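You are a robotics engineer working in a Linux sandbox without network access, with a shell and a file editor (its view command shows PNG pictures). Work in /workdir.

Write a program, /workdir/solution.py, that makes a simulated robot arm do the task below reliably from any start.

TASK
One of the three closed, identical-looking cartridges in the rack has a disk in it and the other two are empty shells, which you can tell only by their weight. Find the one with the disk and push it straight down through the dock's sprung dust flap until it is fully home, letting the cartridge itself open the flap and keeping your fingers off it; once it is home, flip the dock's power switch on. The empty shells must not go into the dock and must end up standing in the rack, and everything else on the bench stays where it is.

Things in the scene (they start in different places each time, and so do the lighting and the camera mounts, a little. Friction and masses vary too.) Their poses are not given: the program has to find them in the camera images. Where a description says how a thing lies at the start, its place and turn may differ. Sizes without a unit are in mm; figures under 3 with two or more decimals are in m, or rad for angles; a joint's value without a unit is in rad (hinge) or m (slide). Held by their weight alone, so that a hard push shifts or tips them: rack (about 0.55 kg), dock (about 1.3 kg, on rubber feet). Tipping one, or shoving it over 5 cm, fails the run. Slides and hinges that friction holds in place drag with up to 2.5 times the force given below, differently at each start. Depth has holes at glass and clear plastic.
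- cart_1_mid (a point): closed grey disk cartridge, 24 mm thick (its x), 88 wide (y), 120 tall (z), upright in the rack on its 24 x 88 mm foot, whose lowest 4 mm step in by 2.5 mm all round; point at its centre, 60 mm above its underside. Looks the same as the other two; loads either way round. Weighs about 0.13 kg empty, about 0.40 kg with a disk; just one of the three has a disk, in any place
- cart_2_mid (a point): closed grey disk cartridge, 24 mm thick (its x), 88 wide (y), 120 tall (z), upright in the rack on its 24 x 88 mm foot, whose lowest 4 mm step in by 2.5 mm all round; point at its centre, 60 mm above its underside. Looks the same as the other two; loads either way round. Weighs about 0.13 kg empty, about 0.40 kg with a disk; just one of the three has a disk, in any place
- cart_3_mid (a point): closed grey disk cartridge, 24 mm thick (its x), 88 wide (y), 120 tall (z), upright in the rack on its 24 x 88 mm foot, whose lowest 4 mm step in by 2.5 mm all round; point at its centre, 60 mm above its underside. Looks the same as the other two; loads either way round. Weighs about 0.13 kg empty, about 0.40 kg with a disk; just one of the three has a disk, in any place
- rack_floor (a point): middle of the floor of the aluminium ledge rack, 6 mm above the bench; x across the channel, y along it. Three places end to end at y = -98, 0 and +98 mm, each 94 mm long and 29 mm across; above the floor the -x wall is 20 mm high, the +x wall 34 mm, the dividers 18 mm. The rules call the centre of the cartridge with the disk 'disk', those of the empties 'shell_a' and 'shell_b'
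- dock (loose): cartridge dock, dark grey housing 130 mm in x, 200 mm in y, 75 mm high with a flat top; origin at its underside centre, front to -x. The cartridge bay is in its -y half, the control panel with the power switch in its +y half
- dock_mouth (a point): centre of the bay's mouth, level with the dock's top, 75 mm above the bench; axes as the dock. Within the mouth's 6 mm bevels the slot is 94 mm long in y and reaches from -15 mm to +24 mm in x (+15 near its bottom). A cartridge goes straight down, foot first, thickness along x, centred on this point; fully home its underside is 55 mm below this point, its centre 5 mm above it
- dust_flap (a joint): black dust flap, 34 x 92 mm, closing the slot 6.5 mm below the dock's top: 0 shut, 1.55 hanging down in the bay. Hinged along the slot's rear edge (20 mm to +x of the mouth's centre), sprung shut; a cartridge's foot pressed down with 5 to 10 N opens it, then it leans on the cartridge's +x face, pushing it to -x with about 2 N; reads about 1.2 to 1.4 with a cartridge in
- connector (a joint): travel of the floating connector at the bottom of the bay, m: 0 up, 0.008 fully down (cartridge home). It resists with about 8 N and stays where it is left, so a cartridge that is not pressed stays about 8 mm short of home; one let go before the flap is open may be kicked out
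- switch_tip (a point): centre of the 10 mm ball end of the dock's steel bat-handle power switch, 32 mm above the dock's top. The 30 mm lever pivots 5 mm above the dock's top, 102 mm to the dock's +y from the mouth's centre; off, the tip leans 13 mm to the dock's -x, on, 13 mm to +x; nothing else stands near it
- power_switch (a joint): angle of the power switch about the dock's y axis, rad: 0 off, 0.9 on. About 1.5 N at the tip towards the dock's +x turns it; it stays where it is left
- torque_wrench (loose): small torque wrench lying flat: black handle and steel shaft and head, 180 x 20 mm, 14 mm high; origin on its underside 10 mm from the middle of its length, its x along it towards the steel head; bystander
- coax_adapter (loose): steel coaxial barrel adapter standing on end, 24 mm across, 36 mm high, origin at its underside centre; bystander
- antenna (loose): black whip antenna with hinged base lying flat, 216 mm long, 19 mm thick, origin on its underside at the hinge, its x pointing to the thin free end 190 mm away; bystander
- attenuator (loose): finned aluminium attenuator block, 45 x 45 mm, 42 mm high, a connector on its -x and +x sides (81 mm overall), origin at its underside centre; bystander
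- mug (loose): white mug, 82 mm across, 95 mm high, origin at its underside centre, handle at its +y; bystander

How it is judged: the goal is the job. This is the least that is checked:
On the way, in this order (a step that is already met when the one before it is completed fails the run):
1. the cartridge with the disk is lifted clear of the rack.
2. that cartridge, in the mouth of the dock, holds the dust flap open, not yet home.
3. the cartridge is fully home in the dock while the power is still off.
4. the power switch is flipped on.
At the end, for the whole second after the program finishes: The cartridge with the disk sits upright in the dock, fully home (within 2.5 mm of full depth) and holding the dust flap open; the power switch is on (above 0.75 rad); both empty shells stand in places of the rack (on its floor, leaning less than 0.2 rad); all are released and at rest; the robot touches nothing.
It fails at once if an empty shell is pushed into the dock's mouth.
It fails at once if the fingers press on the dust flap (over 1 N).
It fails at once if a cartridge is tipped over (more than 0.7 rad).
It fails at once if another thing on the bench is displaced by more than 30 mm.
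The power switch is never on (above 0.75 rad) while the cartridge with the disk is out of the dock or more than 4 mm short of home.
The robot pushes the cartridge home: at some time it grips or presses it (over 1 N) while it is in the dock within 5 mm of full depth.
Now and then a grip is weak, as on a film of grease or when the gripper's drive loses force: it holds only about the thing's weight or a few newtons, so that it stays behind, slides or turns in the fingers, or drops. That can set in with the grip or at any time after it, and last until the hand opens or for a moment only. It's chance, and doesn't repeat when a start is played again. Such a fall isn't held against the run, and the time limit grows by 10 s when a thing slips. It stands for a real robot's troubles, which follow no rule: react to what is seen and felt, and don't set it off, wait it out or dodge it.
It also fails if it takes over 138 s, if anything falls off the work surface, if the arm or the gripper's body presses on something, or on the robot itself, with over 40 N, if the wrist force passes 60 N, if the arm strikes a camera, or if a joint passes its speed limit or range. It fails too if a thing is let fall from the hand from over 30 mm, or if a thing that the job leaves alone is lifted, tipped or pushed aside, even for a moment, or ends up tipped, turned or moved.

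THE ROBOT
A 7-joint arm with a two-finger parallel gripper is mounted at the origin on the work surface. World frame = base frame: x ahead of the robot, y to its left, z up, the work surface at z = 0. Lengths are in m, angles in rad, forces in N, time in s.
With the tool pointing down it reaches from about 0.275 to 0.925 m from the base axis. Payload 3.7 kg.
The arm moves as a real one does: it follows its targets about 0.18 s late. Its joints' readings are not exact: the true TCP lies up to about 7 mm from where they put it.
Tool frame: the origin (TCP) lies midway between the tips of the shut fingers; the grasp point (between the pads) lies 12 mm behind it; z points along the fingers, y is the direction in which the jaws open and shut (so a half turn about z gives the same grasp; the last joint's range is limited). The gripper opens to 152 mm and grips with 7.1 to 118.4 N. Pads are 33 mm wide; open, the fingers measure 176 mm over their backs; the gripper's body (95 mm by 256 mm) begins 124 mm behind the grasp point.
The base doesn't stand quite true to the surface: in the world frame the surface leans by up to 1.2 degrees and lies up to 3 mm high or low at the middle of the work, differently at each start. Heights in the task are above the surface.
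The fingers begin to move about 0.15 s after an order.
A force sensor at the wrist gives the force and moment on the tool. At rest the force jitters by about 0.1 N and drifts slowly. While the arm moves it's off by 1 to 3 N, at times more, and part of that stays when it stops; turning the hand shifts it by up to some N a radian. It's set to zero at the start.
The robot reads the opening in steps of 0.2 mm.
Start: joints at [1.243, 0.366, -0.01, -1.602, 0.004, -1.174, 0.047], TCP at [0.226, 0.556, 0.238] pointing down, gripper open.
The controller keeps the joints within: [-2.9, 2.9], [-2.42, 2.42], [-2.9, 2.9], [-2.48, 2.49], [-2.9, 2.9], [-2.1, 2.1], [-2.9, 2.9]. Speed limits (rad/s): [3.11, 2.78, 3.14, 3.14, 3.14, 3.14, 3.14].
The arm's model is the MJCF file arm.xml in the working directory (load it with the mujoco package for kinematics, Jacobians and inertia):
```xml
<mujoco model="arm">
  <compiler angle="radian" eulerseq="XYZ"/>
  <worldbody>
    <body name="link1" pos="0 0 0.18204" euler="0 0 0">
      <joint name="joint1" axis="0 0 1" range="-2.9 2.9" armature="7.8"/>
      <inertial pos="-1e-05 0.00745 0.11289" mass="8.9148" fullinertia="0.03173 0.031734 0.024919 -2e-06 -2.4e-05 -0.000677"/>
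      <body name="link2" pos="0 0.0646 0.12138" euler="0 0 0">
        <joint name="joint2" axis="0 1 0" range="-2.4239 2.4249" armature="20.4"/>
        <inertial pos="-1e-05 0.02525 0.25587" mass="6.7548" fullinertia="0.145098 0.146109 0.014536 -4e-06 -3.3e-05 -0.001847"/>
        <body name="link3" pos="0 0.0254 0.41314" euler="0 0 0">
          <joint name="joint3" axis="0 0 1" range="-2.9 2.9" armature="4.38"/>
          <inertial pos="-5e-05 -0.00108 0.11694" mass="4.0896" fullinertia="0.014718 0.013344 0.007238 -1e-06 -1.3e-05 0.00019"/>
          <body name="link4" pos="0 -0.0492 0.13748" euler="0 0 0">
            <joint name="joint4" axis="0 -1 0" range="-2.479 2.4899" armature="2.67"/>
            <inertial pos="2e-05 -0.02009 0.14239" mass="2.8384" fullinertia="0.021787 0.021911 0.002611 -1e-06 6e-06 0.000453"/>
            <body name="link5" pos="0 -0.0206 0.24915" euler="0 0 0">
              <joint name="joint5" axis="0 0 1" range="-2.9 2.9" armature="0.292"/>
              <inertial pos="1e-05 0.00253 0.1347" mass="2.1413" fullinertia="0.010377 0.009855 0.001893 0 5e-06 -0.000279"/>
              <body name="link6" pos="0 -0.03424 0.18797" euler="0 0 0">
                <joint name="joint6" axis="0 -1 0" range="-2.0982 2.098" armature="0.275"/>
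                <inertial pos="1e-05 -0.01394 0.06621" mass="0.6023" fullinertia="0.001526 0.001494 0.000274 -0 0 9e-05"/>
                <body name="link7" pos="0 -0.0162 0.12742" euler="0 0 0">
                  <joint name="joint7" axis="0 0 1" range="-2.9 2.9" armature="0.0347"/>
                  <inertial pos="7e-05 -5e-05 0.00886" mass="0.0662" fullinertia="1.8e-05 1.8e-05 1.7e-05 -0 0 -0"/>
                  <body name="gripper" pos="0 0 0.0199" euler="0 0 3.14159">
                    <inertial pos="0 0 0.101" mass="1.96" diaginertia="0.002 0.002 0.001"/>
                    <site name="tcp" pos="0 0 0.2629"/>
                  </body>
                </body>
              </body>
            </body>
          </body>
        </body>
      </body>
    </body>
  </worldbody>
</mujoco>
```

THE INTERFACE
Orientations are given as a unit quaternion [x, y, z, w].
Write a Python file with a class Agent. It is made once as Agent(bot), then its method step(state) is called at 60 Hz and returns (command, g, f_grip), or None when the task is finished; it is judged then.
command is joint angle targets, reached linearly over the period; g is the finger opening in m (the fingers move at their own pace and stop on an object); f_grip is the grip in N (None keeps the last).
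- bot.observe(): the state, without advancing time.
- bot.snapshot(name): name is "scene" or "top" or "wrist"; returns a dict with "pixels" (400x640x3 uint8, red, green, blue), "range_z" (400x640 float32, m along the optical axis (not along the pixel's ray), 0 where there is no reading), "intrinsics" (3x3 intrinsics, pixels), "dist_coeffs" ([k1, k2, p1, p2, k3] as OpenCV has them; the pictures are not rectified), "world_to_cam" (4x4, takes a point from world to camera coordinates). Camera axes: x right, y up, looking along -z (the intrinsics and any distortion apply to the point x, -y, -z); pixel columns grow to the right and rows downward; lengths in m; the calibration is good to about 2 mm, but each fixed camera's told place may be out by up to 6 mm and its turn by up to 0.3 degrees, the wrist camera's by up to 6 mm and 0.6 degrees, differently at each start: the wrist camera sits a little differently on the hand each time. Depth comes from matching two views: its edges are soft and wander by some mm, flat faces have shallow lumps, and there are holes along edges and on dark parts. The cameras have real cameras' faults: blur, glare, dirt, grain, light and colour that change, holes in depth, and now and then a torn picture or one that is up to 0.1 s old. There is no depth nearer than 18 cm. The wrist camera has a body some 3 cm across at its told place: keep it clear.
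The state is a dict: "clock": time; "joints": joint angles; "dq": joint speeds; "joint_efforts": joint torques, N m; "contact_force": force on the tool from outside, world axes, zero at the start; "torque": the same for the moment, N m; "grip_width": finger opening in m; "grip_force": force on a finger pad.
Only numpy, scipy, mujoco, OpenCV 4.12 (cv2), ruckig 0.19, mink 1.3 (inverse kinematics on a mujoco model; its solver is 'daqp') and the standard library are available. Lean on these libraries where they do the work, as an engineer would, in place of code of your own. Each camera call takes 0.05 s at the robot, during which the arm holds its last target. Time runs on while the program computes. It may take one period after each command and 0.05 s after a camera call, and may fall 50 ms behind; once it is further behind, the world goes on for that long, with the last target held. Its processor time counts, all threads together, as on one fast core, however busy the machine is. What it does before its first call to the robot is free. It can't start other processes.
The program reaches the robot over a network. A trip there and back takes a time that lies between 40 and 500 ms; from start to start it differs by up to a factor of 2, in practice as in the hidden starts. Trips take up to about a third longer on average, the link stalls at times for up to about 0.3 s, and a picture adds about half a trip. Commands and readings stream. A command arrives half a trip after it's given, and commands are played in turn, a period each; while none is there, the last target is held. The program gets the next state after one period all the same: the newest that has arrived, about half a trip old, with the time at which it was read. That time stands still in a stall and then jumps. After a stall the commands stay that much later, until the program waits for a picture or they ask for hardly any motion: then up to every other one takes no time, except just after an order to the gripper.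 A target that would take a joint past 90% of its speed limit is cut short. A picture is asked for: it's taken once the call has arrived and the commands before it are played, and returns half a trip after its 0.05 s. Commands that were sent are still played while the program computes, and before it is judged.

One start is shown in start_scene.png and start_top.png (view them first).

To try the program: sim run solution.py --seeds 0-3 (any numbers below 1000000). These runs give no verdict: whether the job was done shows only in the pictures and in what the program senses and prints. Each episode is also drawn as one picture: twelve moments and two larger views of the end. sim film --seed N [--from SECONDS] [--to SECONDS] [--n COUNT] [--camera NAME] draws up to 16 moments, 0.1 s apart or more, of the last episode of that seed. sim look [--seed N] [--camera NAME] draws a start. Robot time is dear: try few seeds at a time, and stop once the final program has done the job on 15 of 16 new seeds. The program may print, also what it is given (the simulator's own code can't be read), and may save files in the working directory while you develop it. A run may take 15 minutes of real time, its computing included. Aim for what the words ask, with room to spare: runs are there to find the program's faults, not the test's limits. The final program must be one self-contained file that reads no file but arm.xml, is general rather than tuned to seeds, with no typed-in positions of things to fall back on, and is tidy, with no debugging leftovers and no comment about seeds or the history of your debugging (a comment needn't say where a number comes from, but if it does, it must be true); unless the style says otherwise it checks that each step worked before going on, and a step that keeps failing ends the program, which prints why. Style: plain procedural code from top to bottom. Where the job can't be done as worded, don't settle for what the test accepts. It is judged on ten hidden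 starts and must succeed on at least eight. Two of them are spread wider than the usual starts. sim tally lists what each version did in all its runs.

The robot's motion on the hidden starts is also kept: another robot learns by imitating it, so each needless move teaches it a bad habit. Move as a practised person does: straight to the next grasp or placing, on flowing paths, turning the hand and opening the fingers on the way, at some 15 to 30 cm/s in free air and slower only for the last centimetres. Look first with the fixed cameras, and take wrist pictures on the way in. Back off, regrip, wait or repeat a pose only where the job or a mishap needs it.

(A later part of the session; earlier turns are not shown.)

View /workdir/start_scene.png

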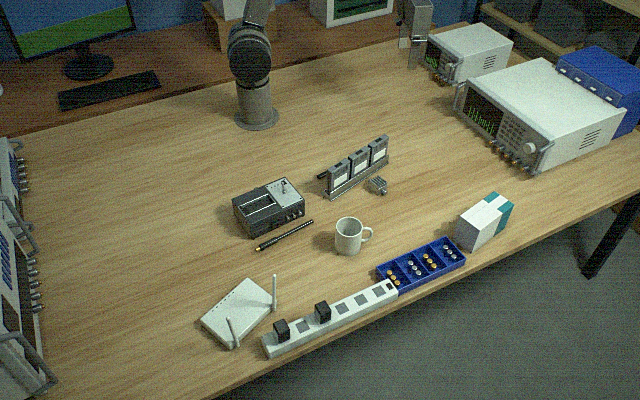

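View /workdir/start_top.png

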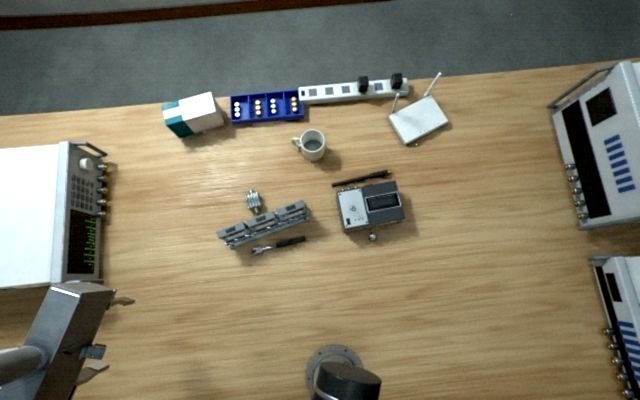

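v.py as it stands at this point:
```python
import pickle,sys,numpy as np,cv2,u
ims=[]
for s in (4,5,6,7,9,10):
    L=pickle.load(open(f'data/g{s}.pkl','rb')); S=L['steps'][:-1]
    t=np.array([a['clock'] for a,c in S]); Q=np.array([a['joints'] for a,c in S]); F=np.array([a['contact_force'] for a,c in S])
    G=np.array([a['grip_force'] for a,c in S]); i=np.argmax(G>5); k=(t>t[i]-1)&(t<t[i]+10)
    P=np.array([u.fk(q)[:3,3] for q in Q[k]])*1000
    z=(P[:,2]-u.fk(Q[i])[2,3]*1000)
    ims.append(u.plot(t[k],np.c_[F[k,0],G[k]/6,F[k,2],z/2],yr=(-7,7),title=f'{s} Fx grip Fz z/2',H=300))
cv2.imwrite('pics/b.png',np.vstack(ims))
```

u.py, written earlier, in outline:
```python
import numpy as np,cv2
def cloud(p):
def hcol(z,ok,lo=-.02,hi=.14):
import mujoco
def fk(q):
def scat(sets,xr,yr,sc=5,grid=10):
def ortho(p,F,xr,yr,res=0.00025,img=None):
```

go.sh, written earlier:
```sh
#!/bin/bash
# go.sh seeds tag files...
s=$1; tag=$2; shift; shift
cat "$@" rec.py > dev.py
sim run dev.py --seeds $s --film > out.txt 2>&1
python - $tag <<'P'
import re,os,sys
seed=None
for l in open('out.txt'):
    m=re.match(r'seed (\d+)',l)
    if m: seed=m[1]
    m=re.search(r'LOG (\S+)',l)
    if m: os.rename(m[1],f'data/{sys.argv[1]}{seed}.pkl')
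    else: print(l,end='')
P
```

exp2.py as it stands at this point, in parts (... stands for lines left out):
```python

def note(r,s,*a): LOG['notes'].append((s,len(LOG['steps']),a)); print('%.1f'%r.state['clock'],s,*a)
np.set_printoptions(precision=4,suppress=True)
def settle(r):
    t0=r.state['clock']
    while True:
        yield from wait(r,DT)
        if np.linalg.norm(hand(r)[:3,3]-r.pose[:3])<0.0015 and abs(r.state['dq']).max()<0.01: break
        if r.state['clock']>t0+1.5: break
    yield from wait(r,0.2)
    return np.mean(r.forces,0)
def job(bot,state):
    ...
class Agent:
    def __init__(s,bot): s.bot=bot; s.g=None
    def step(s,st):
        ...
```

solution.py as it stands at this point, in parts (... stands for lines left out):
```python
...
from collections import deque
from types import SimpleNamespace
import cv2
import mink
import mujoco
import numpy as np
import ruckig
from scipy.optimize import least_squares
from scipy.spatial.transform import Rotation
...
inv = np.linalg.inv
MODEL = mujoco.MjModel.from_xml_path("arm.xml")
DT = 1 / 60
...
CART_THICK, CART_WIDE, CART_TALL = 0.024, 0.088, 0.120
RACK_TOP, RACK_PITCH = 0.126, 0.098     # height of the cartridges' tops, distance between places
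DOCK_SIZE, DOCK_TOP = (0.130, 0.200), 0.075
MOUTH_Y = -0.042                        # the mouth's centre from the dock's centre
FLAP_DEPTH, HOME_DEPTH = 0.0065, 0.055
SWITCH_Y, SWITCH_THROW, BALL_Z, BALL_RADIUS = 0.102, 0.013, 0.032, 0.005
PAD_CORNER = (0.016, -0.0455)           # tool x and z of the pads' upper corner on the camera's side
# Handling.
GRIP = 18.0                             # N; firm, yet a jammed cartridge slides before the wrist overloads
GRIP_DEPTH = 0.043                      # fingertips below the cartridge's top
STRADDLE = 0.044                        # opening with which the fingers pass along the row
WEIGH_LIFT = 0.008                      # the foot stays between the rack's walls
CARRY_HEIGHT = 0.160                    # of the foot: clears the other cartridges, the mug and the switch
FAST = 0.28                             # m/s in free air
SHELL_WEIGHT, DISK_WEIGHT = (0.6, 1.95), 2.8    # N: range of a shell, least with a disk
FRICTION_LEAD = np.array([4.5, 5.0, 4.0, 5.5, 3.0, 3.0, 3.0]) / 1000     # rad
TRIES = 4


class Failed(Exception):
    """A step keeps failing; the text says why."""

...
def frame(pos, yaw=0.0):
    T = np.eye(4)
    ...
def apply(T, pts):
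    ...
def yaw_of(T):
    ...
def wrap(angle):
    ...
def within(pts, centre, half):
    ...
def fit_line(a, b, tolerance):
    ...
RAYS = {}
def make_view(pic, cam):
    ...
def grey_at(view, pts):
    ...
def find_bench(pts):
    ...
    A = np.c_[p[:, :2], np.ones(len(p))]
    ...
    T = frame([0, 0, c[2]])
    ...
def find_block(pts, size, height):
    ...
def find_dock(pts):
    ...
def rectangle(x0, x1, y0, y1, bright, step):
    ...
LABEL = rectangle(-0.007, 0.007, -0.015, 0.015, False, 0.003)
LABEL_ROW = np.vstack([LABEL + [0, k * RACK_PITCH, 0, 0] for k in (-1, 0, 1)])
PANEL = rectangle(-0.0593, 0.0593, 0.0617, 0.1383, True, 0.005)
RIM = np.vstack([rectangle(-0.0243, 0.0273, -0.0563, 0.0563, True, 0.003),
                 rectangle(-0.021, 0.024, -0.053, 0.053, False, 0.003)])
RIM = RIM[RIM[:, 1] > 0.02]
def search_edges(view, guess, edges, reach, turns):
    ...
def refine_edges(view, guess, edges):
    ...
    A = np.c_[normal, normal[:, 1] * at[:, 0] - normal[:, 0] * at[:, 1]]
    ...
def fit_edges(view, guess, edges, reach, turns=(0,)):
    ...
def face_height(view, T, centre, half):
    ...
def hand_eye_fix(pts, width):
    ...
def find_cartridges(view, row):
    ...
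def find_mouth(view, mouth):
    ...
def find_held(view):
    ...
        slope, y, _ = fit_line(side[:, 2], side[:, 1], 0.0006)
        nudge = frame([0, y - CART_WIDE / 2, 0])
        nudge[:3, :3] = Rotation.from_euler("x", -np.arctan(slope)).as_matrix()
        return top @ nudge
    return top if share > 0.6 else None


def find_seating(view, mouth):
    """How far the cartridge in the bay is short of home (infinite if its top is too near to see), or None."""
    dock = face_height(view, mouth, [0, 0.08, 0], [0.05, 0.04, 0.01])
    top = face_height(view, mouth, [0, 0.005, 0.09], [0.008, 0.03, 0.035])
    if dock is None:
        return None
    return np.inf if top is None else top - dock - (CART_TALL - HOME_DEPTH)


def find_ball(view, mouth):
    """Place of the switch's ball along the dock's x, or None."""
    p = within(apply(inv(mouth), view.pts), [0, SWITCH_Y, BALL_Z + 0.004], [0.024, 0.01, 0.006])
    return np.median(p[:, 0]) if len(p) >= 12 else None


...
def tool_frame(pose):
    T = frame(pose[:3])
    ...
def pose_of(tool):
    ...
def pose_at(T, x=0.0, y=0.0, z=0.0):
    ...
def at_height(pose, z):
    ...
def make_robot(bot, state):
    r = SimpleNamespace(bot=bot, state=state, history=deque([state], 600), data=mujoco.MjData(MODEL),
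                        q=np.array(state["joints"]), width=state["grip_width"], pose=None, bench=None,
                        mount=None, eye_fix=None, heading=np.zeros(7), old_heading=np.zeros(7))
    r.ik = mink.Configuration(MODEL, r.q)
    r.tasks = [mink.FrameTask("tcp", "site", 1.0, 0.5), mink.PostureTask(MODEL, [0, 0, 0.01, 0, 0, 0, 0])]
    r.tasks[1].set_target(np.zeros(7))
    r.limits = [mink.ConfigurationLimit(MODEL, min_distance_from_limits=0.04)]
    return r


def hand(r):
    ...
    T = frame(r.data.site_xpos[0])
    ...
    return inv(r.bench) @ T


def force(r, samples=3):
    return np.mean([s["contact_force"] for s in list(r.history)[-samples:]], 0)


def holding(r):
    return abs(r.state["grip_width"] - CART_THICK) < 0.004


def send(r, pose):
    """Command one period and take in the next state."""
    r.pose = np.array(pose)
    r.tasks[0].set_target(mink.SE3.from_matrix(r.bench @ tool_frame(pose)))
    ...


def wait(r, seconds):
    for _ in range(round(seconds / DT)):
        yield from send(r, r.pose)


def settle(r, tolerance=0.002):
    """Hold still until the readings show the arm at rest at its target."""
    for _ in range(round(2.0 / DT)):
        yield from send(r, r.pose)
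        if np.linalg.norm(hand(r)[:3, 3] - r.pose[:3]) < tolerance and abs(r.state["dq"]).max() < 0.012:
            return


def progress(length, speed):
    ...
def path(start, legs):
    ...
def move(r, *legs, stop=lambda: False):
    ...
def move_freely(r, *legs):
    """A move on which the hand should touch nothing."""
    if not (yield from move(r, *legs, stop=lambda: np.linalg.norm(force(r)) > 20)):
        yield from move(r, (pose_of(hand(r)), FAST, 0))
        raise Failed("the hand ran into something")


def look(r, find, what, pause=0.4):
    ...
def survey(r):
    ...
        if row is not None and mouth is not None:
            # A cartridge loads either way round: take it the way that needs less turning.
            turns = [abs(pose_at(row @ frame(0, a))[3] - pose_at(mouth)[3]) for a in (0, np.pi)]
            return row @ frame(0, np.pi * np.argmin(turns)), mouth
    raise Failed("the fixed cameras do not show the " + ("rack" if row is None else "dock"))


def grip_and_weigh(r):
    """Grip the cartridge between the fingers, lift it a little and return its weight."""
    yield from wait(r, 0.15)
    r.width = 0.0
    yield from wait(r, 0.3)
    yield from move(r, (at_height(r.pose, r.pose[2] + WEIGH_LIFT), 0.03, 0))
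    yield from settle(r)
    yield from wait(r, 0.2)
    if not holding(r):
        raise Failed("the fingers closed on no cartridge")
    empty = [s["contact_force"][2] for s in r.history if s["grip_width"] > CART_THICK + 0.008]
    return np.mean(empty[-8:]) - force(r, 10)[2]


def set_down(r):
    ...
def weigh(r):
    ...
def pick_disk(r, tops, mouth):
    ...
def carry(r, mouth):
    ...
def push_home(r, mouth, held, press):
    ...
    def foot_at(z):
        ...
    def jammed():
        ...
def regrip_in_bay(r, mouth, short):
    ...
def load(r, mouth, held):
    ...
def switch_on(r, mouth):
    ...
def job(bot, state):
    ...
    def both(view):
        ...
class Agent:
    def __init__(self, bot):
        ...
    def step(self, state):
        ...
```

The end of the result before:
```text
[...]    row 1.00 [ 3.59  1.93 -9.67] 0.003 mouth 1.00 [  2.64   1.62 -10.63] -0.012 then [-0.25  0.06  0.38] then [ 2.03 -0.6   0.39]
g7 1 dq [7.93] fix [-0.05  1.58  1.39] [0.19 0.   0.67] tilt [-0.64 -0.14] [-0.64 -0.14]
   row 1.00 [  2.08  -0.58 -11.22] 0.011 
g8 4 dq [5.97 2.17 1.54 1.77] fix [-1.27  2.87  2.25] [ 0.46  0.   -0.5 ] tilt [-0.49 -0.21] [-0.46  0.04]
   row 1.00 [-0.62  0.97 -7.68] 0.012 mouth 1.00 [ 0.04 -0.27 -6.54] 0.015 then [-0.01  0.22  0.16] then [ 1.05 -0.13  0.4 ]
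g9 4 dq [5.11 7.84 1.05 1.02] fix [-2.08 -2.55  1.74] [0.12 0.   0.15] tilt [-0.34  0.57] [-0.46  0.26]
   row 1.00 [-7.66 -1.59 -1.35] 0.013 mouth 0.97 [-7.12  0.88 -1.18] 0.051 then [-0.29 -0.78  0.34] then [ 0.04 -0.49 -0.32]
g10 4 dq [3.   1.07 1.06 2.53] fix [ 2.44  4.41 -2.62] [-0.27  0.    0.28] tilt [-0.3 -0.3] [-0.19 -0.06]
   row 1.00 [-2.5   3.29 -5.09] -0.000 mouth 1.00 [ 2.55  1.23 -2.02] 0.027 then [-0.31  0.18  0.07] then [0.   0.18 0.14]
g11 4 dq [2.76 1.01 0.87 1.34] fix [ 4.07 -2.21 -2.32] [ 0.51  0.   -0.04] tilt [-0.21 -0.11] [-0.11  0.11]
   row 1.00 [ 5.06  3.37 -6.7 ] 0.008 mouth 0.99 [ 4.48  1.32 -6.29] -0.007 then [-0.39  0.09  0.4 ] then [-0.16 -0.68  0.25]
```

```bash
cd /workdir; cat > lat.py <<'E'
import pickle,sys,numpy as np,cv2,u
for tag in sys.argv[1:]:
    L=pickle.load(open(f'data/{tag}.pkl','rb')); S=L['steps'][:-1]
    Q=np.array([a['joints'] for a,c in S]); G=np.array([a['grip_force'] for a,c in S])>8; F=np.array([a['contact_force'] for a,c in S]);t=np.array([a['clock'] for a,c in S])
    on=np.where(G[1:]&~G[:-1])[0]+1; out=[]
    for i in on:
        j=i+np.argmin(G[i:]); T0=u.fk(Q[i]); P=np.array([(np.linalg.inv(T0)@u.fk(q)@[0,0,.077,1])[:3] for q in Q[i:j]])*1000-[0,0,77]
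        if len(P)==0: continue
        if P[:,2].min()<-20: P=P[:np.argmax(P[:,2]<-34)]; out.append('heavy lat %.1f Fmax %.0f'%(np.hypot(P[:,0],P[:,1]).max(),F[i:j,2].max()))
        else: out.append('lat %.1f up %.1f end %.1f Fmax %.0f'%(np.hypot(P[:,0],P[:,1]).max(),-P[:,2].min(),-P[-1,2],F[i:j,2].max()))
    print(tag,' | '.join(out))
E
python lat.py f0 f1 g2 g3 g4 g5 g6 g7 g8 g9 g10 g11
cat > js.py <<'E'
import numpy as np
# per-joint model fitted by eye to the logs, to compare friction leads offline
def sim(cmd,Kp,Ki,Kd,I,Fc,s0):
    h=1/2400; q=v=0; r=rv=0; integ=s0*Fc; out=[]; w=11.
    for c in cmd:
        for _ in range(40):
            rv+=h*(w*w*(c-r)-2*w*rv); r+=h*rv
            e=r-q; integ+=Ki*e*h; tau=Kp*e+integ+Kd*(rv-v)
            if v==0:
                if abs(tau)>1.25*Fc: v=h*(tau-np.sign(tau)*Fc)/I
            else:
                nv=v+h*(tau-np.sign(v)*Fc)/I
                v=0 if nv*v<0 else nv
            q+=h*v
        out.append(q)
    return np.array(out)
from solution import progress
J=[(6500,24000,700,26,36,-10.2/8),(2600,8500,220,5,13,6.1/8),(500,1600,30,.45,2.45,-16.5/8)]
def run(A,T,speed,early):
    z=np.r_[np.zeros(20),8*progress(.008,speed),np.full(70,8.),8-6.5*progress(.0065,speed),np.full(40,1.5)]
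    Q=[]
    for (Kp,Ki,Kd,I,Fc,g),a in zip(J,A):
        c=z*g/1000; s0=-np.sign(g); hd=o=s0; cm=[]; d=np.r_[np.diff(c,prepend=0)[early:],np.zeros(early)]
        for x,dx in zip(c,d):
            hd=np.clip(hd+dx/.0002,-1,1); o+=(hd-o)/60/T; cm.append(x+a/1000*(hd-o))
        Q.append(sim(cm,Kp,Ki,Kd,I,Fc,s0)*1000)
    lat=Q[0]*-.30+Q[1]*.825+Q[2]*.49; up=-Q[0]*.58+Q[1]*.345
    print(A,T,speed,early,'lat %.1f %.1f up %.1f end %.1f'%(lat.min(),lat.max(),up.max(),up[-25:].min()))
run([0,0,0],.27,.05,0);run([5,5.5,3],.27,.03,0);run([5,5.5,3],.2,.03,0);run([4,5,3],.22,.03,0);run([4,5,3],.25,.03,5);run([4,4.5,4],.25,.03,8);run([4.5,5,2],.25,.03,0);run([4.5,6,3],.22,.02,0)
E
python js.py
```

```text
f0 lat 5.2 up 8.7 end 3.8 Fmax 1 | lat 4.3 up 7.7 end 1.0 Fmax 1 | heavy lat 1.8 Fmax 27
f1 lat 5.2 up 7.6 end 3.9 Fmax 17 | lat 5.1 up 8.5 end 7.1 Fmax 2 | lat 4.3 up 8.2 end 2.1 Fmax 1
g2 lat 4.2 up 8.1 end -0.0 Fmax 14 | lat 3.8 up 7.9 end -0.1 Fmax 16 | heavy lat 3.3 Fmax 53
g3 lat 4.1 up 7.7 end -0.1 Fmax 20 | lat 0.0 up 0.0 end 0.0 Fmax 1 | lat 3.9 up 9.1 end 0.2 Fmax 0 | heavy lat 3.2 Fmax 48
g4 lat 2.0 up 8.1 end 0.0 Fmax 8 | heavy lat 1.7 Fmax 22
g5 lat 2.9 up 8.0 end -0.0 Fmax 18 | heavy lat 1.6 Fmax 18
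g6 lat 1.7 up 8.1 end 0.2 Fmax 0 | lat 1.7 up 8.2 end 0.0 Fmax 5 | heavy lat 1.5 Fmax 28
g7 lat 2.7 up 8.1 end -0.0 Fmax 23
g8 lat 2.0 up 8.1 end 0.2 Fmax 1 | lat 1.4 up 8.4 end 0.5 Fmax 0 | heavy lat 2.6 Fmax 27
g9 lat 1.8 up 8.1 end 0.1 Fmax 2 | heavy lat 1.3 Fmax 12
g10 lat 1.8 up 8.4 end 0.1 Fmax 1 | lat 3.1 up 10.3 end 1.4 Fmax 1 | heavy lat 1.7 Fmax 17
g11 heavy lat 2.8 Fmax 28
[0, 0, 0] 0.27 0.05 0 lat -4.6 3.9 up 8.0 end 2.1
[5, 5.5, 3] 0.27 0.03 0 lat -0.9 0.7 up 8.4 end 1.0
[5, 5.5, 3] 0.2 0.03 0 lat -1.4 1.4 up 8.1 end 1.5
[4, 5, 3] 0.22 0.03 0 lat -1.8 1.8 up 8.1 end 1.4
[4, 5, 3] 0.25 0.03 5 lat -1.3 1.3 up 8.1 end 1.4
[4, 4.5, 4] 0.25 0.03 8 lat -2.3 2.3 up 8.1 end 1.4
[4.5, 5, 2] 0.25 0.03 0 lat -0.7 0.6 up 8.2 end 1.3
[4.5, 6, 3] 0.22 0.02 0 lat -0.8 0.7 up 8.1 end 1.4
```

```bash
cd /workdir; python - <<'E'
s=open('solution.py').read()
def rep(a,b):
    global s
    assert s.count(a)==1,a
    s=s.replace(a,b)
rep("[4.5, 5.0, 4.0, 5.5, 3.0, 3.0, 3.0]","[4.5, 4.5, 4.0, 5.2, 2.5, 2.5, 2.5]")
rep("DT / 0.27","DT / 0.23")
rep("(0.6, 1.95), 2.8 ","(0.6, 2.1), 2.75")
rep("deque([state], 600)","deque([state], 900)")
rep("""def settle(r, tolerance=0.002):""","""def settle(r):""")
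rep("""< tolerance and abs(r.state["dq"]).max() < 0.012:""","""< 0.003 and at_rest(r.state):""")
rep("""def holding(r):
    return abs(r.state["grip_width"] - CART_THICK) < 0.004
""","""def at_rest(state):
    return abs(state["dq"]).max() < 0.015


def holding(r):
    return abs(r.state["grip_width"] - CART_THICK) < 0.004
""")
rep("stop=lambda: np.linalg.norm(force(r)) > 20)","stop=lambda: not holding(r) and np.linalg.norm(force(r)) > 25)")
rep("""    p = within(apply(inv(mouth), view.pts), [0, SWITCH_Y,""","""    seen = find_mouth(view, mouth)
    p = within(apply(inv(mouth if seen is None else seen), view.pts), [0, SWITCH_Y,""")
rep('''def find_seating(''','''def find_aim(view, mouth):
    """The mouth and the held cartridge from one picture, or None."""
    mouth, held = find_mouth(view, mouth), find_held(view)
    return None if mouth is None or held is None else (mouth, held)


def find_lean(view, place):
    """How far to the side of its place in the rack a cartridge's top is, or None if none stands there."""
    p = within(apply(inv(place), view.pts), [0, 0, -0.003], [0.045, 0.03, 0.009])
    return abs(np.median(p[:, 0])) if len(p) > 500 else None


def find_seating(''')
a=s.index("def grip_and_weigh"); b=s.index("class Agent")
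s=s[:a]+'''def grip(r):
    yield from wait(r, 0.15)
    r.width = 0.0
    yield from wait(r, 0.3)


def lift_and_weigh(r):
    """Lift the gripped cartridge a little; its weight is the change from the empty hand's readings at rest."""
    yield from move(r, (at_height(r.pose, r.pose[2] + WEIGH_LIFT), 0.03, 0))
    yield from settle(r)
    yield from wait(r, 0.2)
    if not holding(r):
        raise Failed("the fingers closed on no cartridge")
    empty = [s["contact_force"][2] for s in r.history if at_rest(s) and s["grip_width"] > CART_THICK + 0.008]
    return np.median(empty[-15:] or [0.0]) - force(r, 10)[2]


def set_down(r):
    """Lower the cartridge to the rack's floor without pressing on it, and let go."""
    yield from move(r, (at_height(r.pose, r.pose[2] - WEIGH_LIFT + 0.0015), 0.03, 0))
    yield from wait(r, 0.15)
    r.width = STRADDLE
    yield from wait(r, 0.2)


def weigh(r):
    """Weight of the cartridge between the fingers: a heavy one stays in the hand, a light one is set down again."""
    for attempt in range(TRIES):
        yield from grip(r)
        weight = yield from lift_and_weigh(r)
        print(f"cartridge weighs {weight:.2f} N")
        firm = r.state["grip_force"] > GRIP / 2
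        if firm and weight > DISK_WEIGHT:
            return weight
        yield from set_down(r)
        if firm and (SHELL_WEIGHT[0] < weight < SHELL_WEIGHT[1] or attempt >= 2):
            return weight
        print("weak grip or unclear weight: gripping again")
    raise Failed("the grip stays weak")


def descend_on(r, top, opening=STRADDLE):
    r.width = opening
    yield from move_freely(r, (pose_at(top, z=0.03), FAST, 0.03), (pose_at(top, z=-GRIP_DEPTH), 0.15, 0))


def pick_disk(r, tops, mouth):
    """Weigh the middle cartridge, then the ends, the one nearer the dock last; returns the heavy one's place."""
    order = [1, *sorted((0, 2), key=lambda k: -np.linalg.norm(tops[k][:2, 3] - mouth[:2, 3]))]
    at = order[0]
    yield from descend_on(r, tops[at])
    for _ in range(3):
        weights = {}
        for k in order:
            if k != at:
                yield from move_freely(r, (pose_at(tops[k], z=-GRIP_DEPTH), 0.22, 0))
            at = k
            weights[k] = yield from weigh(r)
            if weights[k] > DISK_WEIGHT:
                return tops[k]
        print("all three seem light, so the heavy one slipped: starting with the odd one out")
        order.sort(key=lambda k: -abs(weights[k] - np.median(list(weights.values()))))
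    raise Failed("no cartridge is heavy enough to hold a disk")


def carry(r, mouth):
    """Take the cartridge over the mouth and look at both; returns them, or None if it is lost on the way."""
    hang = CART_TALL - GRIP_DEPTH
    over, z = pose_at(mouth, z=0.028 + hang), CARRY_HEIGHT + hang
    if (yield from move(r, (at_height(r.pose, z), 0.25, 0.04), (at_height(over, z), FAST, 0.05), (over, 0.15, 0),
                        stop=lambda: not holding(r))):
        aim = yield from look(r, lambda view: holding(r) and find_aim(view, mouth), "the dock and the held cartridge")
        return aim or None
    return None


def fetch_again(r, place):
    """Go back for a cartridge that stayed behind in the rack or slid back into it."""
    print("the cartridge slipped out of the fingers: looking for it in the rack")
    r.width = 0.1
    over = pose_at(place, z=0.095)
    yield from move(r, (at_height(r.pose, max(r.pose[2], over[2])), FAST, 0.02), (over, FAST, 0))
    lean = yield from look(r, lambda view: find_lean(view, place), "the dropped cartridge in the rack")
    yield from descend_on(r, place, STRADDLE + 2 * lean)
    if (yield from weigh(r)) < DISK_WEIGHT:
        raise Failed("the dropped cartridge cannot be lifted again")


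def push_home(r, mouth, held, press):
    """Take the held cartridge straight down the bay, aiming `press` beyond home; yields to a jam."""
    def foot_at(z):
        return pose_of(mouth @ frame([0, 0, z + CART_TALL]) @ inv(held))

    foot = (inv(mouth) @ tool_frame(r.pose) @ held)[2, 3] - CART_TALL
    legs = [(foot_at(-HOME_DEPTH - press), 0.02, 0)]
    if foot > 0.011 - HOME_DEPTH:
        legs.insert(0, (foot_at(0.010 - HOME_DEPTH), 0.05, 0.003))
    if foot > -0.002:
        legs.insert(0, (foot_at(0.010), 0.1, 0.002))
    if not (yield from move(r, *legs, stop=lambda: force(r)[2] > 28 or not holding(r))):
        yield from move(r, (at_height(r.pose, hand(r)[2, 3]), 0.2, 0))


def regrip_in_bay(r, mouth, short):
    """Loosen the fingers, still caging the cartridge, and take it at its top again; returns how it is held."""
    r.width = CART_THICK + 0.008
    yield from wait(r, 0.3)
    if np.isinf(short):
        yield from move(r, (pose_at(mouth, z=CART_TALL - FLAP_DEPTH - GRIP_DEPTH), 0.1, 0))
        short = yield from look(r, lambda view: find_seating(view, mouth), "the dock")
        if np.isinf(short):
            raise Failed("the cartridge is not in the bay")
    yield from move(r, (pose_at(mouth, z=CART_TALL - HOME_DEPTH + short - GRIP_DEPTH), 0.1, 0))
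    yield from grip(r)
    return (yield from look(r, find_held, "the held cartridge", pause=0.1))


def load(r, mouth, held):
    """Push the cartridge in until the camera shows it home."""
    for attempt in range(TRIES):
        yield from push_home(r, mouth, held, 0.0012 + 0.0005 * attempt)
        short = yield from look(r, lambda view: find_seating(view, mouth), "the dock")
        if short < 0.001:
            print(f"cartridge is home, as measured to {1000 * abs(short):.1f} mm")
            return
        print("the cartridge is not home: gripping again")
        held = yield from regrip_in_bay(r, mouth, short)
    raise Failed("the cartridge does not go home")


def switch_on(r, mouth):
    """Let go, slide the open fingers along to either side of the lever and push it over with one pad."""
    r.width, z = 0.056, BALL_Z - 0.007
    x_on = SWITCH_THROW - BALL_RADIUS + r.width / 2
    yield from wait(r, 0.2)
    for attempt in range(3):
        yield from move(r, (pose_at(mouth, 0, SWITCH_Y, z), 0.2, 0.004),
                        (pose_at(mouth, x_on + 0.002 * attempt, SWITCH_Y, z), 0.045, 0))
        yield from wait(r, 0.25)
        yield from move(r, (pose_at(mouth, x_on - 0.008, SWITCH_Y, z), 0.1, 0.005),
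                        (pose_at(mouth, SWITCH_THROW, SWITCH_Y, 0.11), 0.22, 0))
        ball = yield from look(r, lambda view: find_ball(view, mouth), "the switch")
        print(f"switch tip is at {1000 * ball:.1f} mm")
        if ball > SWITCH_THROW - 0.002:
            return
    raise Failed("the switch does not go over")


def job(bot, state):
    r = make_robot(bot, state)
    row, mouth = survey(r)
    r.pose = pose_of(hand(r))
    yield from move_freely(r, (pose_at(row, y=-0.008, z=0.095), FAST, 0))
    tops = yield from look(r, lambda view: find_cartridges(view, row), "the cartridges")
    place = yield from pick_disk(r, tops, mouth)
    for _ in range(TRIES):
        aim = yield from carry(r, mouth)
        if aim:
            break
        yield from fetch_again(r, place)
    else:
        raise Failed("the cartridge keeps slipping out of the fingers")
    mouth, held = aim
    yield from load(r, mouth, held)
    yield from switch_on(r, mouth)
    print("done: the cartridge is home and the power is on")


'''+s[b:]
open('solution.py','w').write(s)
E
./go.sh 12-19 g solution.py | grep -v drawn; python lat.py g1{2..9}; python diag.py g1{2..9}
```

```text
seed 12: ran (26.38 s, 0.25 s of it while the program computed)
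  peaks (forces smoothed over 0.04 s; joint_speed as a share of its limit): {'wrist_N': 33.95, 'joint_speed': 0.23}
  printed:
    cartridge weighs 1.36 N
    cartridge weighs 3.60 N
    cartridge is home, as measured to 0.2 mm
    switch tip is at 12.5 mm
    done: the cartridge is home and the power is on
seed 13: ran (25.93 s, 0.25 s of it while the program computed)
  peaks (forces smoothed over 0.04 s; joint_speed as a share of its limit): {'wrist_N': 23.71, 'joint_speed': 0.26}
  printed:
    cartridge weighs 3.60 N
    cartridge is home, as measured to 0.5 mm
    switch tip is at 10.8 mm
    switch tip is at 12.3 mm
    done: the cartridge is home and the power is on
seed 14: ran (24.57 s, 0.24 s of it while the program computed)
  peaks (forces smoothed over 0.04 s; joint_speed as a share of its limit): {'wrist_N': 28.39, 'joint_speed': 0.3}
  printed:
    cartridge weighs 3.43 N
    cartridge is home, as measured to 0.4 mm
    switch tip is at 9.1 mm
    switch tip is at 11.0 mm
    done: the cartridge is home and the power is on
seed 15: ran (27.58 s, 0.24 s of it while the program computed)
  peaks (forces smoothed over 0.04 s; joint_speed as a share of its limit): {'wrist_N': 36.87, 'joint_speed': 0.24}
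  printed:
    cartridge weighs 1.26 N
    cartridge weighs 1.33 N
    cartridge weighs 4.01 N
    cartridge is home, as measured to 0.2 mm
    switch tip is at 13.1 mm
    done: the cartridge is home and the power is on
seed 16: ran (29.48 s, 0.32 s of it while the program computed)
  peaks (forces smoothed over 0.04 s; joint_speed as a share of its limit): {'wrist_N': 32.98, 'joint_speed': 0.27}
  printed:
    cartridge weighs 1.57 N
    cartridge weighs 1.09 N
    cartridge weighs 4.21 N
    cartridge is home, as measured to 0.2 mm
    switch tip is at 12.2 mm
    done: the cartridge is home and the power is on
seed 17: ran (20.83 s, 0.23 s of it while the program computed)
  peaks (forces smoothed over 0.04 s; joint_speed as a share of its limit): {'wrist_N': 32.62, 'joint_speed': 0.25}
  printed:
    cartridge weighs 4.28 N
    cartridge is home, as measured to 0.5 mm
    switch tip is at 12.9 mm
    done: the cartridge is home and the power is on
seed 18: ran (23.36 s, 0.26 s of it while the program computed)
  peaks (forces smoothed over 0.04 s; joint_speed as a share of its limit): {'wrist_N': 20.58, 'joint_speed': 0.2}
  printed:
    cartridge weighs 1.54 N
    cartridge weighs 4.00 N
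    cartridge is home, as measured to 0.2 mm
    switch tip is at 11.4 mm
    done: the cartridge is home and the power is on
seed 19: ran (21.65 s, 0.23 s of it while the program computed)
  peaks (forces smoothed over 0.04 s; joint_speed as a share of its limit): {'wrist_N': 35.39, 'joint_speed': 0.23}
  printed:
    cartridge weighs 3.84 N
    cartridge is home, as measured to 0.7 mm
    switch tip is at 12.4 mm
    done: the cartridge is home and the power is on
8 run
g12 lat 2.5 up 7.5 end 0.7 Fmax 2 | heavy lat 1.6 Fmax 33
g13 heavy lat 2.9 Fmax 23
g14 heavy lat 2.5 Fmax 28
g15 lat 3.1 up 7.6 end 0.9 Fmax 1 | lat 1.6 up 7.7 end 0.6 Fmax 4 | heavy lat 1.6 Fmax 36
g16 lat 3.4 up 7.6 end 2.0 Fmax 26 | lat 2.3 up 7.8 end 0.7 Fmax -0 | heavy lat 1.3 Fmax 32
g17 heavy lat 3.2 Fmax 32
g18 lat 2.6 up 7.8 end 0.8 Fmax 2 | heavy lat 1.5 Fmax 20
g19 heavy lat 2.5 Fmax 35
g12 4 dq [4.38 8.26 1.71 8.93] fix [-3.27  1.18  4.4 ] [-0.34  0.    0.09] tilt [-0.35 -0.14] [-0.43 -0.44]
   row 0.83 [ 0.74 -3.31 -4.16] -0.008 mouth 1.00 [-4.57 -4.37 -4.95] -0.051 then [-0.24 -0.32  0.27] then [-0.08 -0.04  0.13]
g13 5 dq [3.02 1.59 1.04 1.71 1.25] fix [-1.51 -3.7   2.57] [ 0.41  0.   -0.13] tilt [-0.53  0.5 ] [-0.58  0.15]
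   row 1.00 [-4.73 -2.18 -6.84] 0.004 mouth 0.71 [-8.13 -4.57 -6.7 ] -0.054 then [ 0.43  0.85 -0.61] then [ 0.43  0.84 -0.63]
g14 6 dq [ 9.57  7.08  1.88  2.18 32.53  5.88] fix [ 1.53 -0.44  0.64] [-0.31  0.    0.03] tilt [-0.22  0.28] [-0.25  0.06]
   row 1.00 [ 0.42 -4.26 -4.28] -0.001 mouth 0.91 [ 3.   -6.88 -3.7 ] 0.004 then [ 0.36 -0.16 -0.11] then [ 0.49 -0.2  -0.08]
g15 4 dq [ 3.05  4.3   0.38 12.92] fix [-0.4   7.06  3.65] [-0.35  0.   -0.12] tilt [-0.21 -0.76] [-0.05 -0.54]
   row 0.83 [ 1.01 -4.55 -6.61] 0.006 mouth 0.95 [-1.3  -4.04 -5.01] 0.007 then [-0.35  0.89  0.34] then [-0.08 -0.54  0.87]
g16 4 dq [3.49 4.14 1.23 1.02] fix [2.04 0.67 2.63] [ 0.25  0.   -0.04] tilt [-0.39  0.2 ] [-0.41 -0.14]
   row 0.83 [ 2.92  1.99 -9.28] 0.003 mouth 1.00 [ 2.44  4.21 -7.23] 0.016 then [-0.04 -0.24  0.67] then [ 0.12 -0.76  0.49]
g17 4 dq [3.88 2.43 1.78 0.95] fix [-4.28  0.92  4.24] [ 0.39  0.   -0.55] tilt [-0.32 -0.13] [-0.23  0.04]
   row 0.83 [ 4.48 -6.85 -3.61] -0.004 mouth 0.89 [ 7.1  -5.08 -1.93] 0.068 then [-0.09  0.11  0.26] then [ 0.08 -0.36  0.16]
g18 4 dq [10.94  3.86  0.97 19.44] fix [ 2.58 -0.46  4.04] [ 0.13  0.   -0.28] tilt [-0.48 -0.05] [-0.49 -0.33]
   row 1.00 [-2.45 -2.17  0.88] 0.013 mouth 1.00 [-3.45 -1.68  0.98] 0.045 then [ 0.25 -0.21  0.22] then [ 0.79 -0.27  0.03]
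g19 4 dq [5.9  1.81 0.68 2.62] fix [-0.33  4.56  0.12] [-0.06  0.   -0.38] tilt [-0.19  0.43] [-0.34  0.07]
   row 0.83 [-2.83 -7.66 -3.2 ] -0.012 mouth 1.00 [-3.89 -4.23 -2.31] 0.025 then [-0.17 -0.93  0.41] then [ 0.33 -0.35 -0.53]
```

```bash
cd /workdir; cat > v.py <<'E'
import pickle,sys,numpy as np,cv2,u
ims=[]
for s in (6,13,14,17,18):
    L=pickle.load(open(f'data/g{s}.pkl','rb')); S=L['steps'][:-1]
    i0=[x for x in L['pics'] if x[0]=='wrist'][2][1]; S=S[i0:i0+260]
    t=np.array([a['clock'] for a,c in S]); Q=np.array([a['joints'] for a,c in S]); F=np.array([a['contact_force'] for a,c in S]); C=np.array([c[0] for a,c in S])
    T0=u.fk(C[0]); ax=T0[:3,1]; P=np.array([u.fk(q)[:3,3]-T0[:3,3] for q in Q])@ax*1000;PC=np.array([u.fk(q)[:3,3]-T0[:3,3] for q in C])@ax*1000
    ims.append(u.plot(t,np.c_[F@ax,PC-36,F[:,2],P-36],yr=(-12,12),title=f'{s} Fx cmd Fz x',H=300))
L=pickle.load(open(f'data/g16.pkl','rb')); S=[x for x in L['steps'][:-1] if 6<x[0]['clock']<11]
t=np.array([a['clock'] for a,c in S]); F=np.array([a['contact_force'] for a,c in S]); z=np.array([u.fk(a['joints'])[2,3] for a,c in S])*1e3
ims.append(u.plot(t,np.c_[F,z-z.min()],yr=(-6,12),H=300))
cv2.imwrite('pics/b.png',np.vstack(ims))
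E
python v.py
```

View /workdir/pics/b.png

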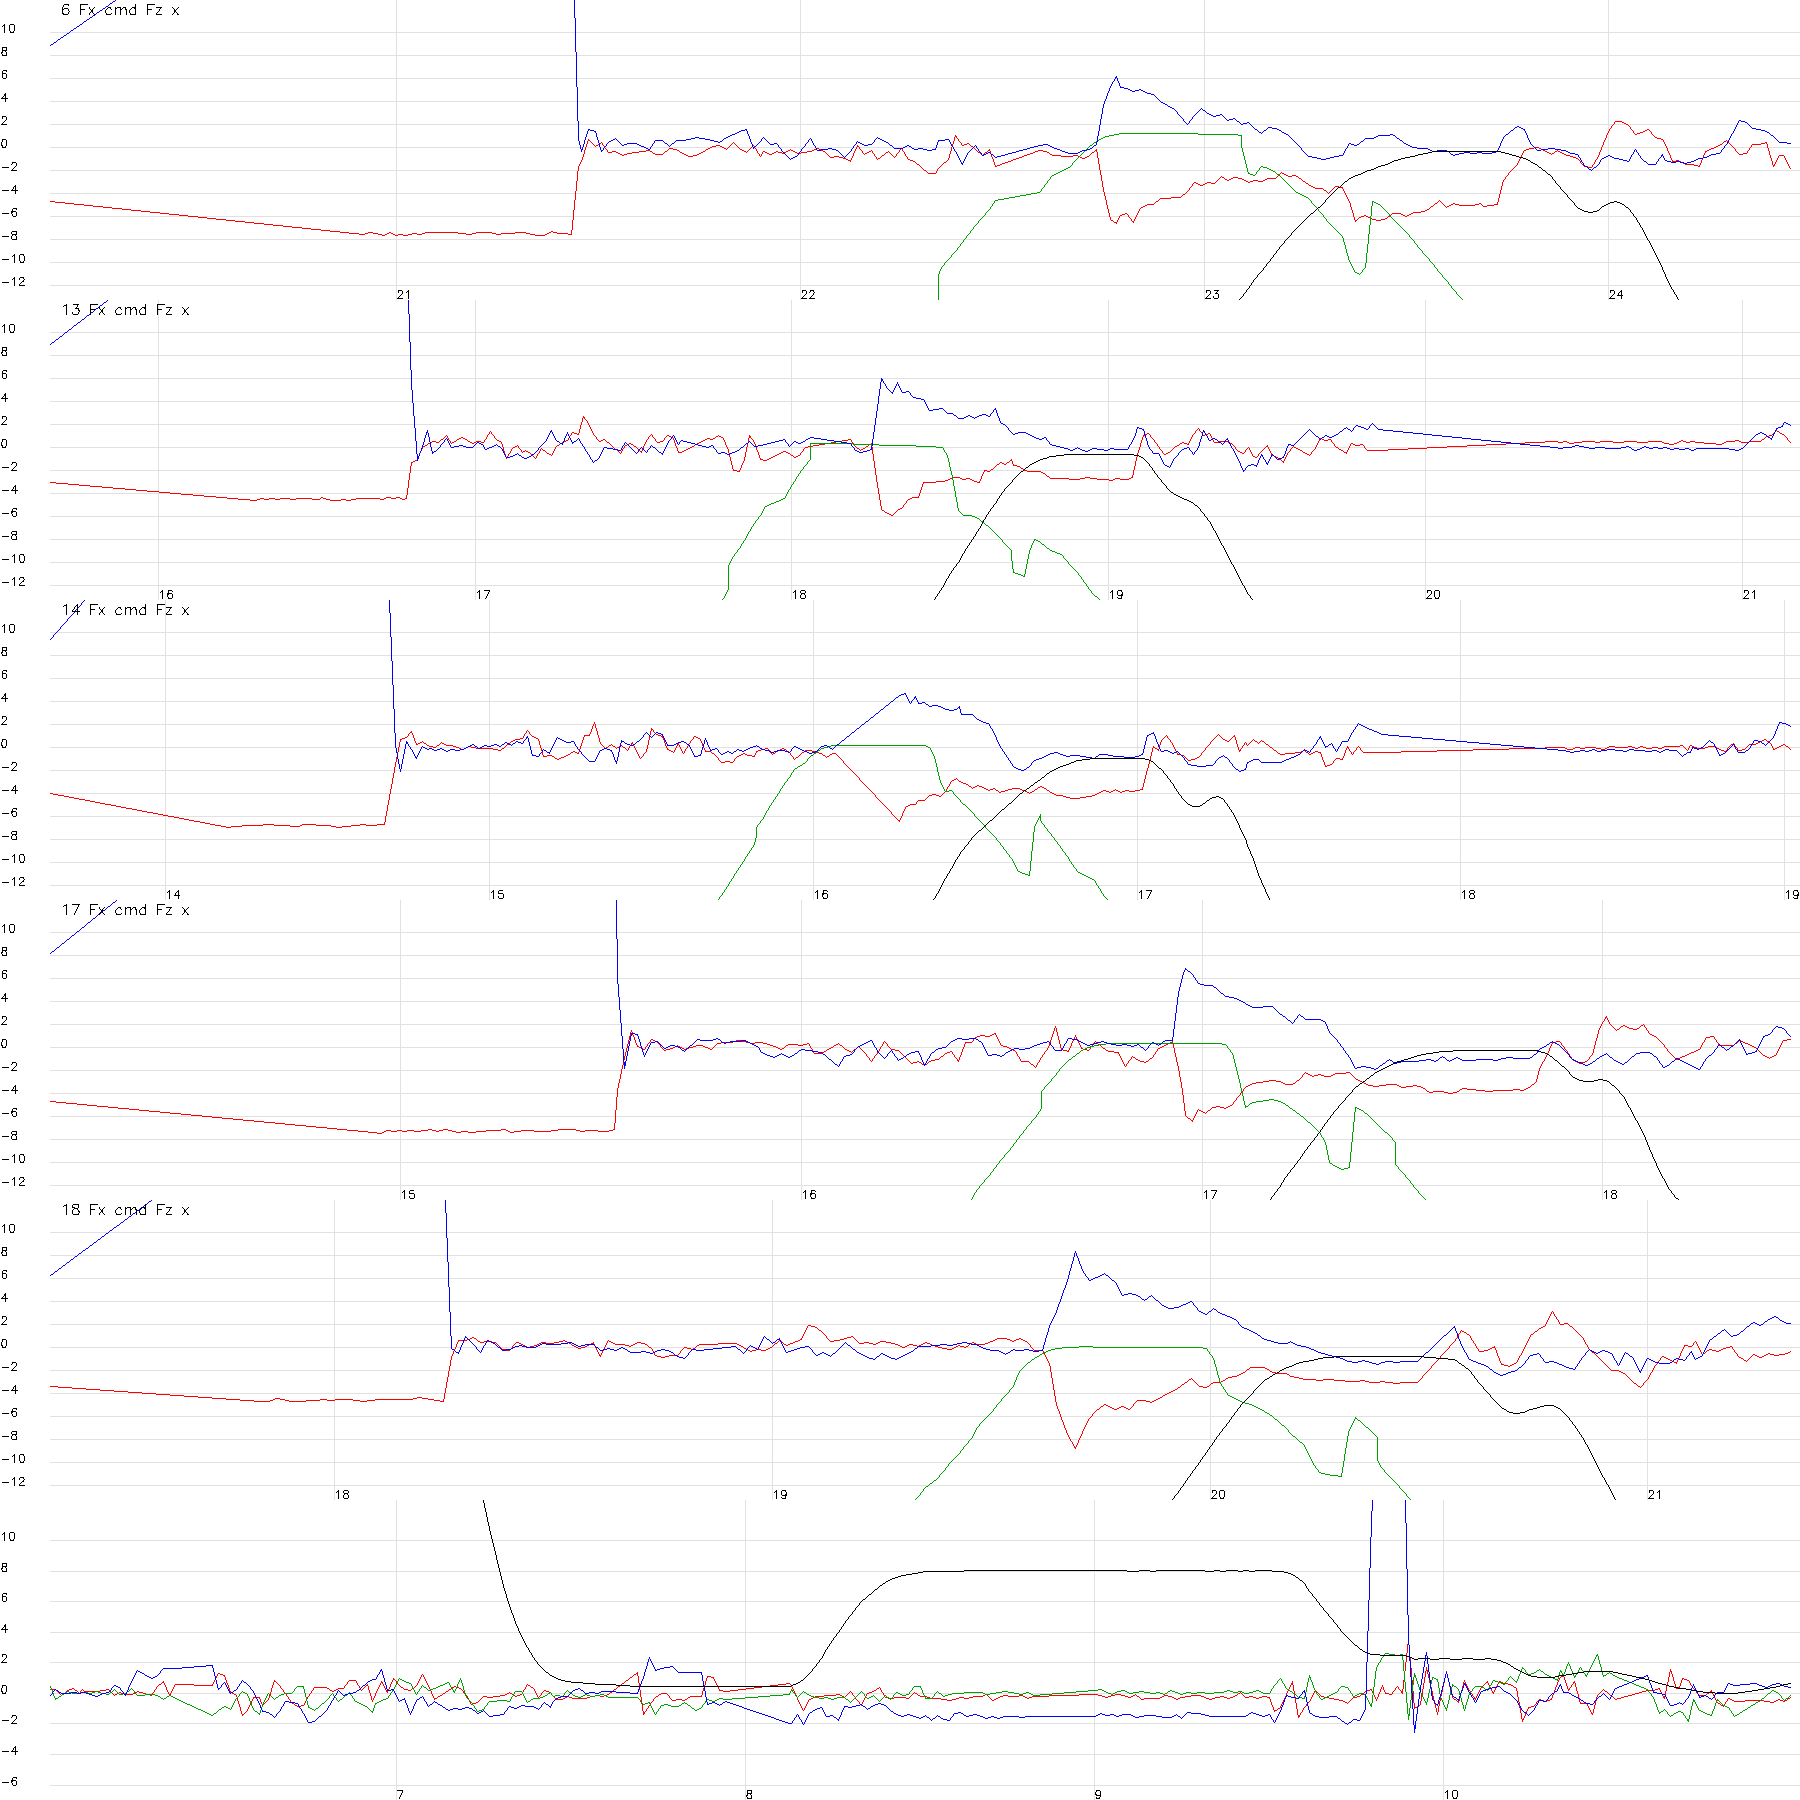

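```bash
cd /workdir; cat >> u.py <<'E'
def views(tag):
    import pickle, solution as so
    inv=np.linalg.inv
    L=pickle.load(open(f'/workdir/data/{tag}.pkl','rb'))
    p=L['pics'][0][2]; P=so.make_view(p,inv(p['world_to_cam'])).pts; B=so.find_bench(P); P=so.apply(inv(B),P); R=so.find_block(P,(.024,.284),.126); D=so.find_dock(P)
    W=[x for x in L['pics'] if x[0]=='wrist']
    n,i,p,st=W[0]; mount=inv(p['world_to_cam']@fk(st['joints'])); fix=so.hand_eye_fix(so.make_view(p,mount).pts,st['grip_width']); E=inv(mount)@fix@mount
    V=[]
    for n,i,p,st in W:
        cam=inv(p['world_to_cam']@B); v=so.make_view(p,cam@E); v.tool=cam@inv(mount); v.pic=dict(p,world_to_cam=inv(cam@E)); v.i=i; V.append(v)
    return L,R,D,V
E
cat > v.py <<'E'
from solution import *
import u
rows=[]
for tag,j in [('g6',2),('g6',3),('g13',3),('g13',4),('g14',2),('g14',3),('g14',5),('g17',3)]:
    L,R,D,V=u.views(tag); M=find_mouth(V[1],D); v=V[j]; M2=find_mouth(v,M); M2=M if M2 is None else M2
    a=u.ortho(v.pic,M2@frame([0,.102,.032]),(-.03,.03),(-.012,.012),res=.0001)
    for x in (-13,0,13): cv2.line(a,(300+x*10,0),(300+x*10,25),(0,0,255))
    P=within(apply(inv(M2),v.pts),[0,.102,.02],[.03,.006,.03])*1000
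    b=u.scat([P[:,[0,2]]],(-30,30),(18,42),10,5); b=cv2.erode(b,np.ones((2,2)))
    cv2.putText(b,'%s %d %.1f'%(tag,j,find_ball(v,M)*1e3),(40,20),0,.6,(0,0,0))
    rows.append(np.hstack([a[:240,:600],b[:240,:600]]))
cv2.imwrite('pics/b.png',np.vstack(rows))
E
python v.py
```

View /workdir/pics/b.png

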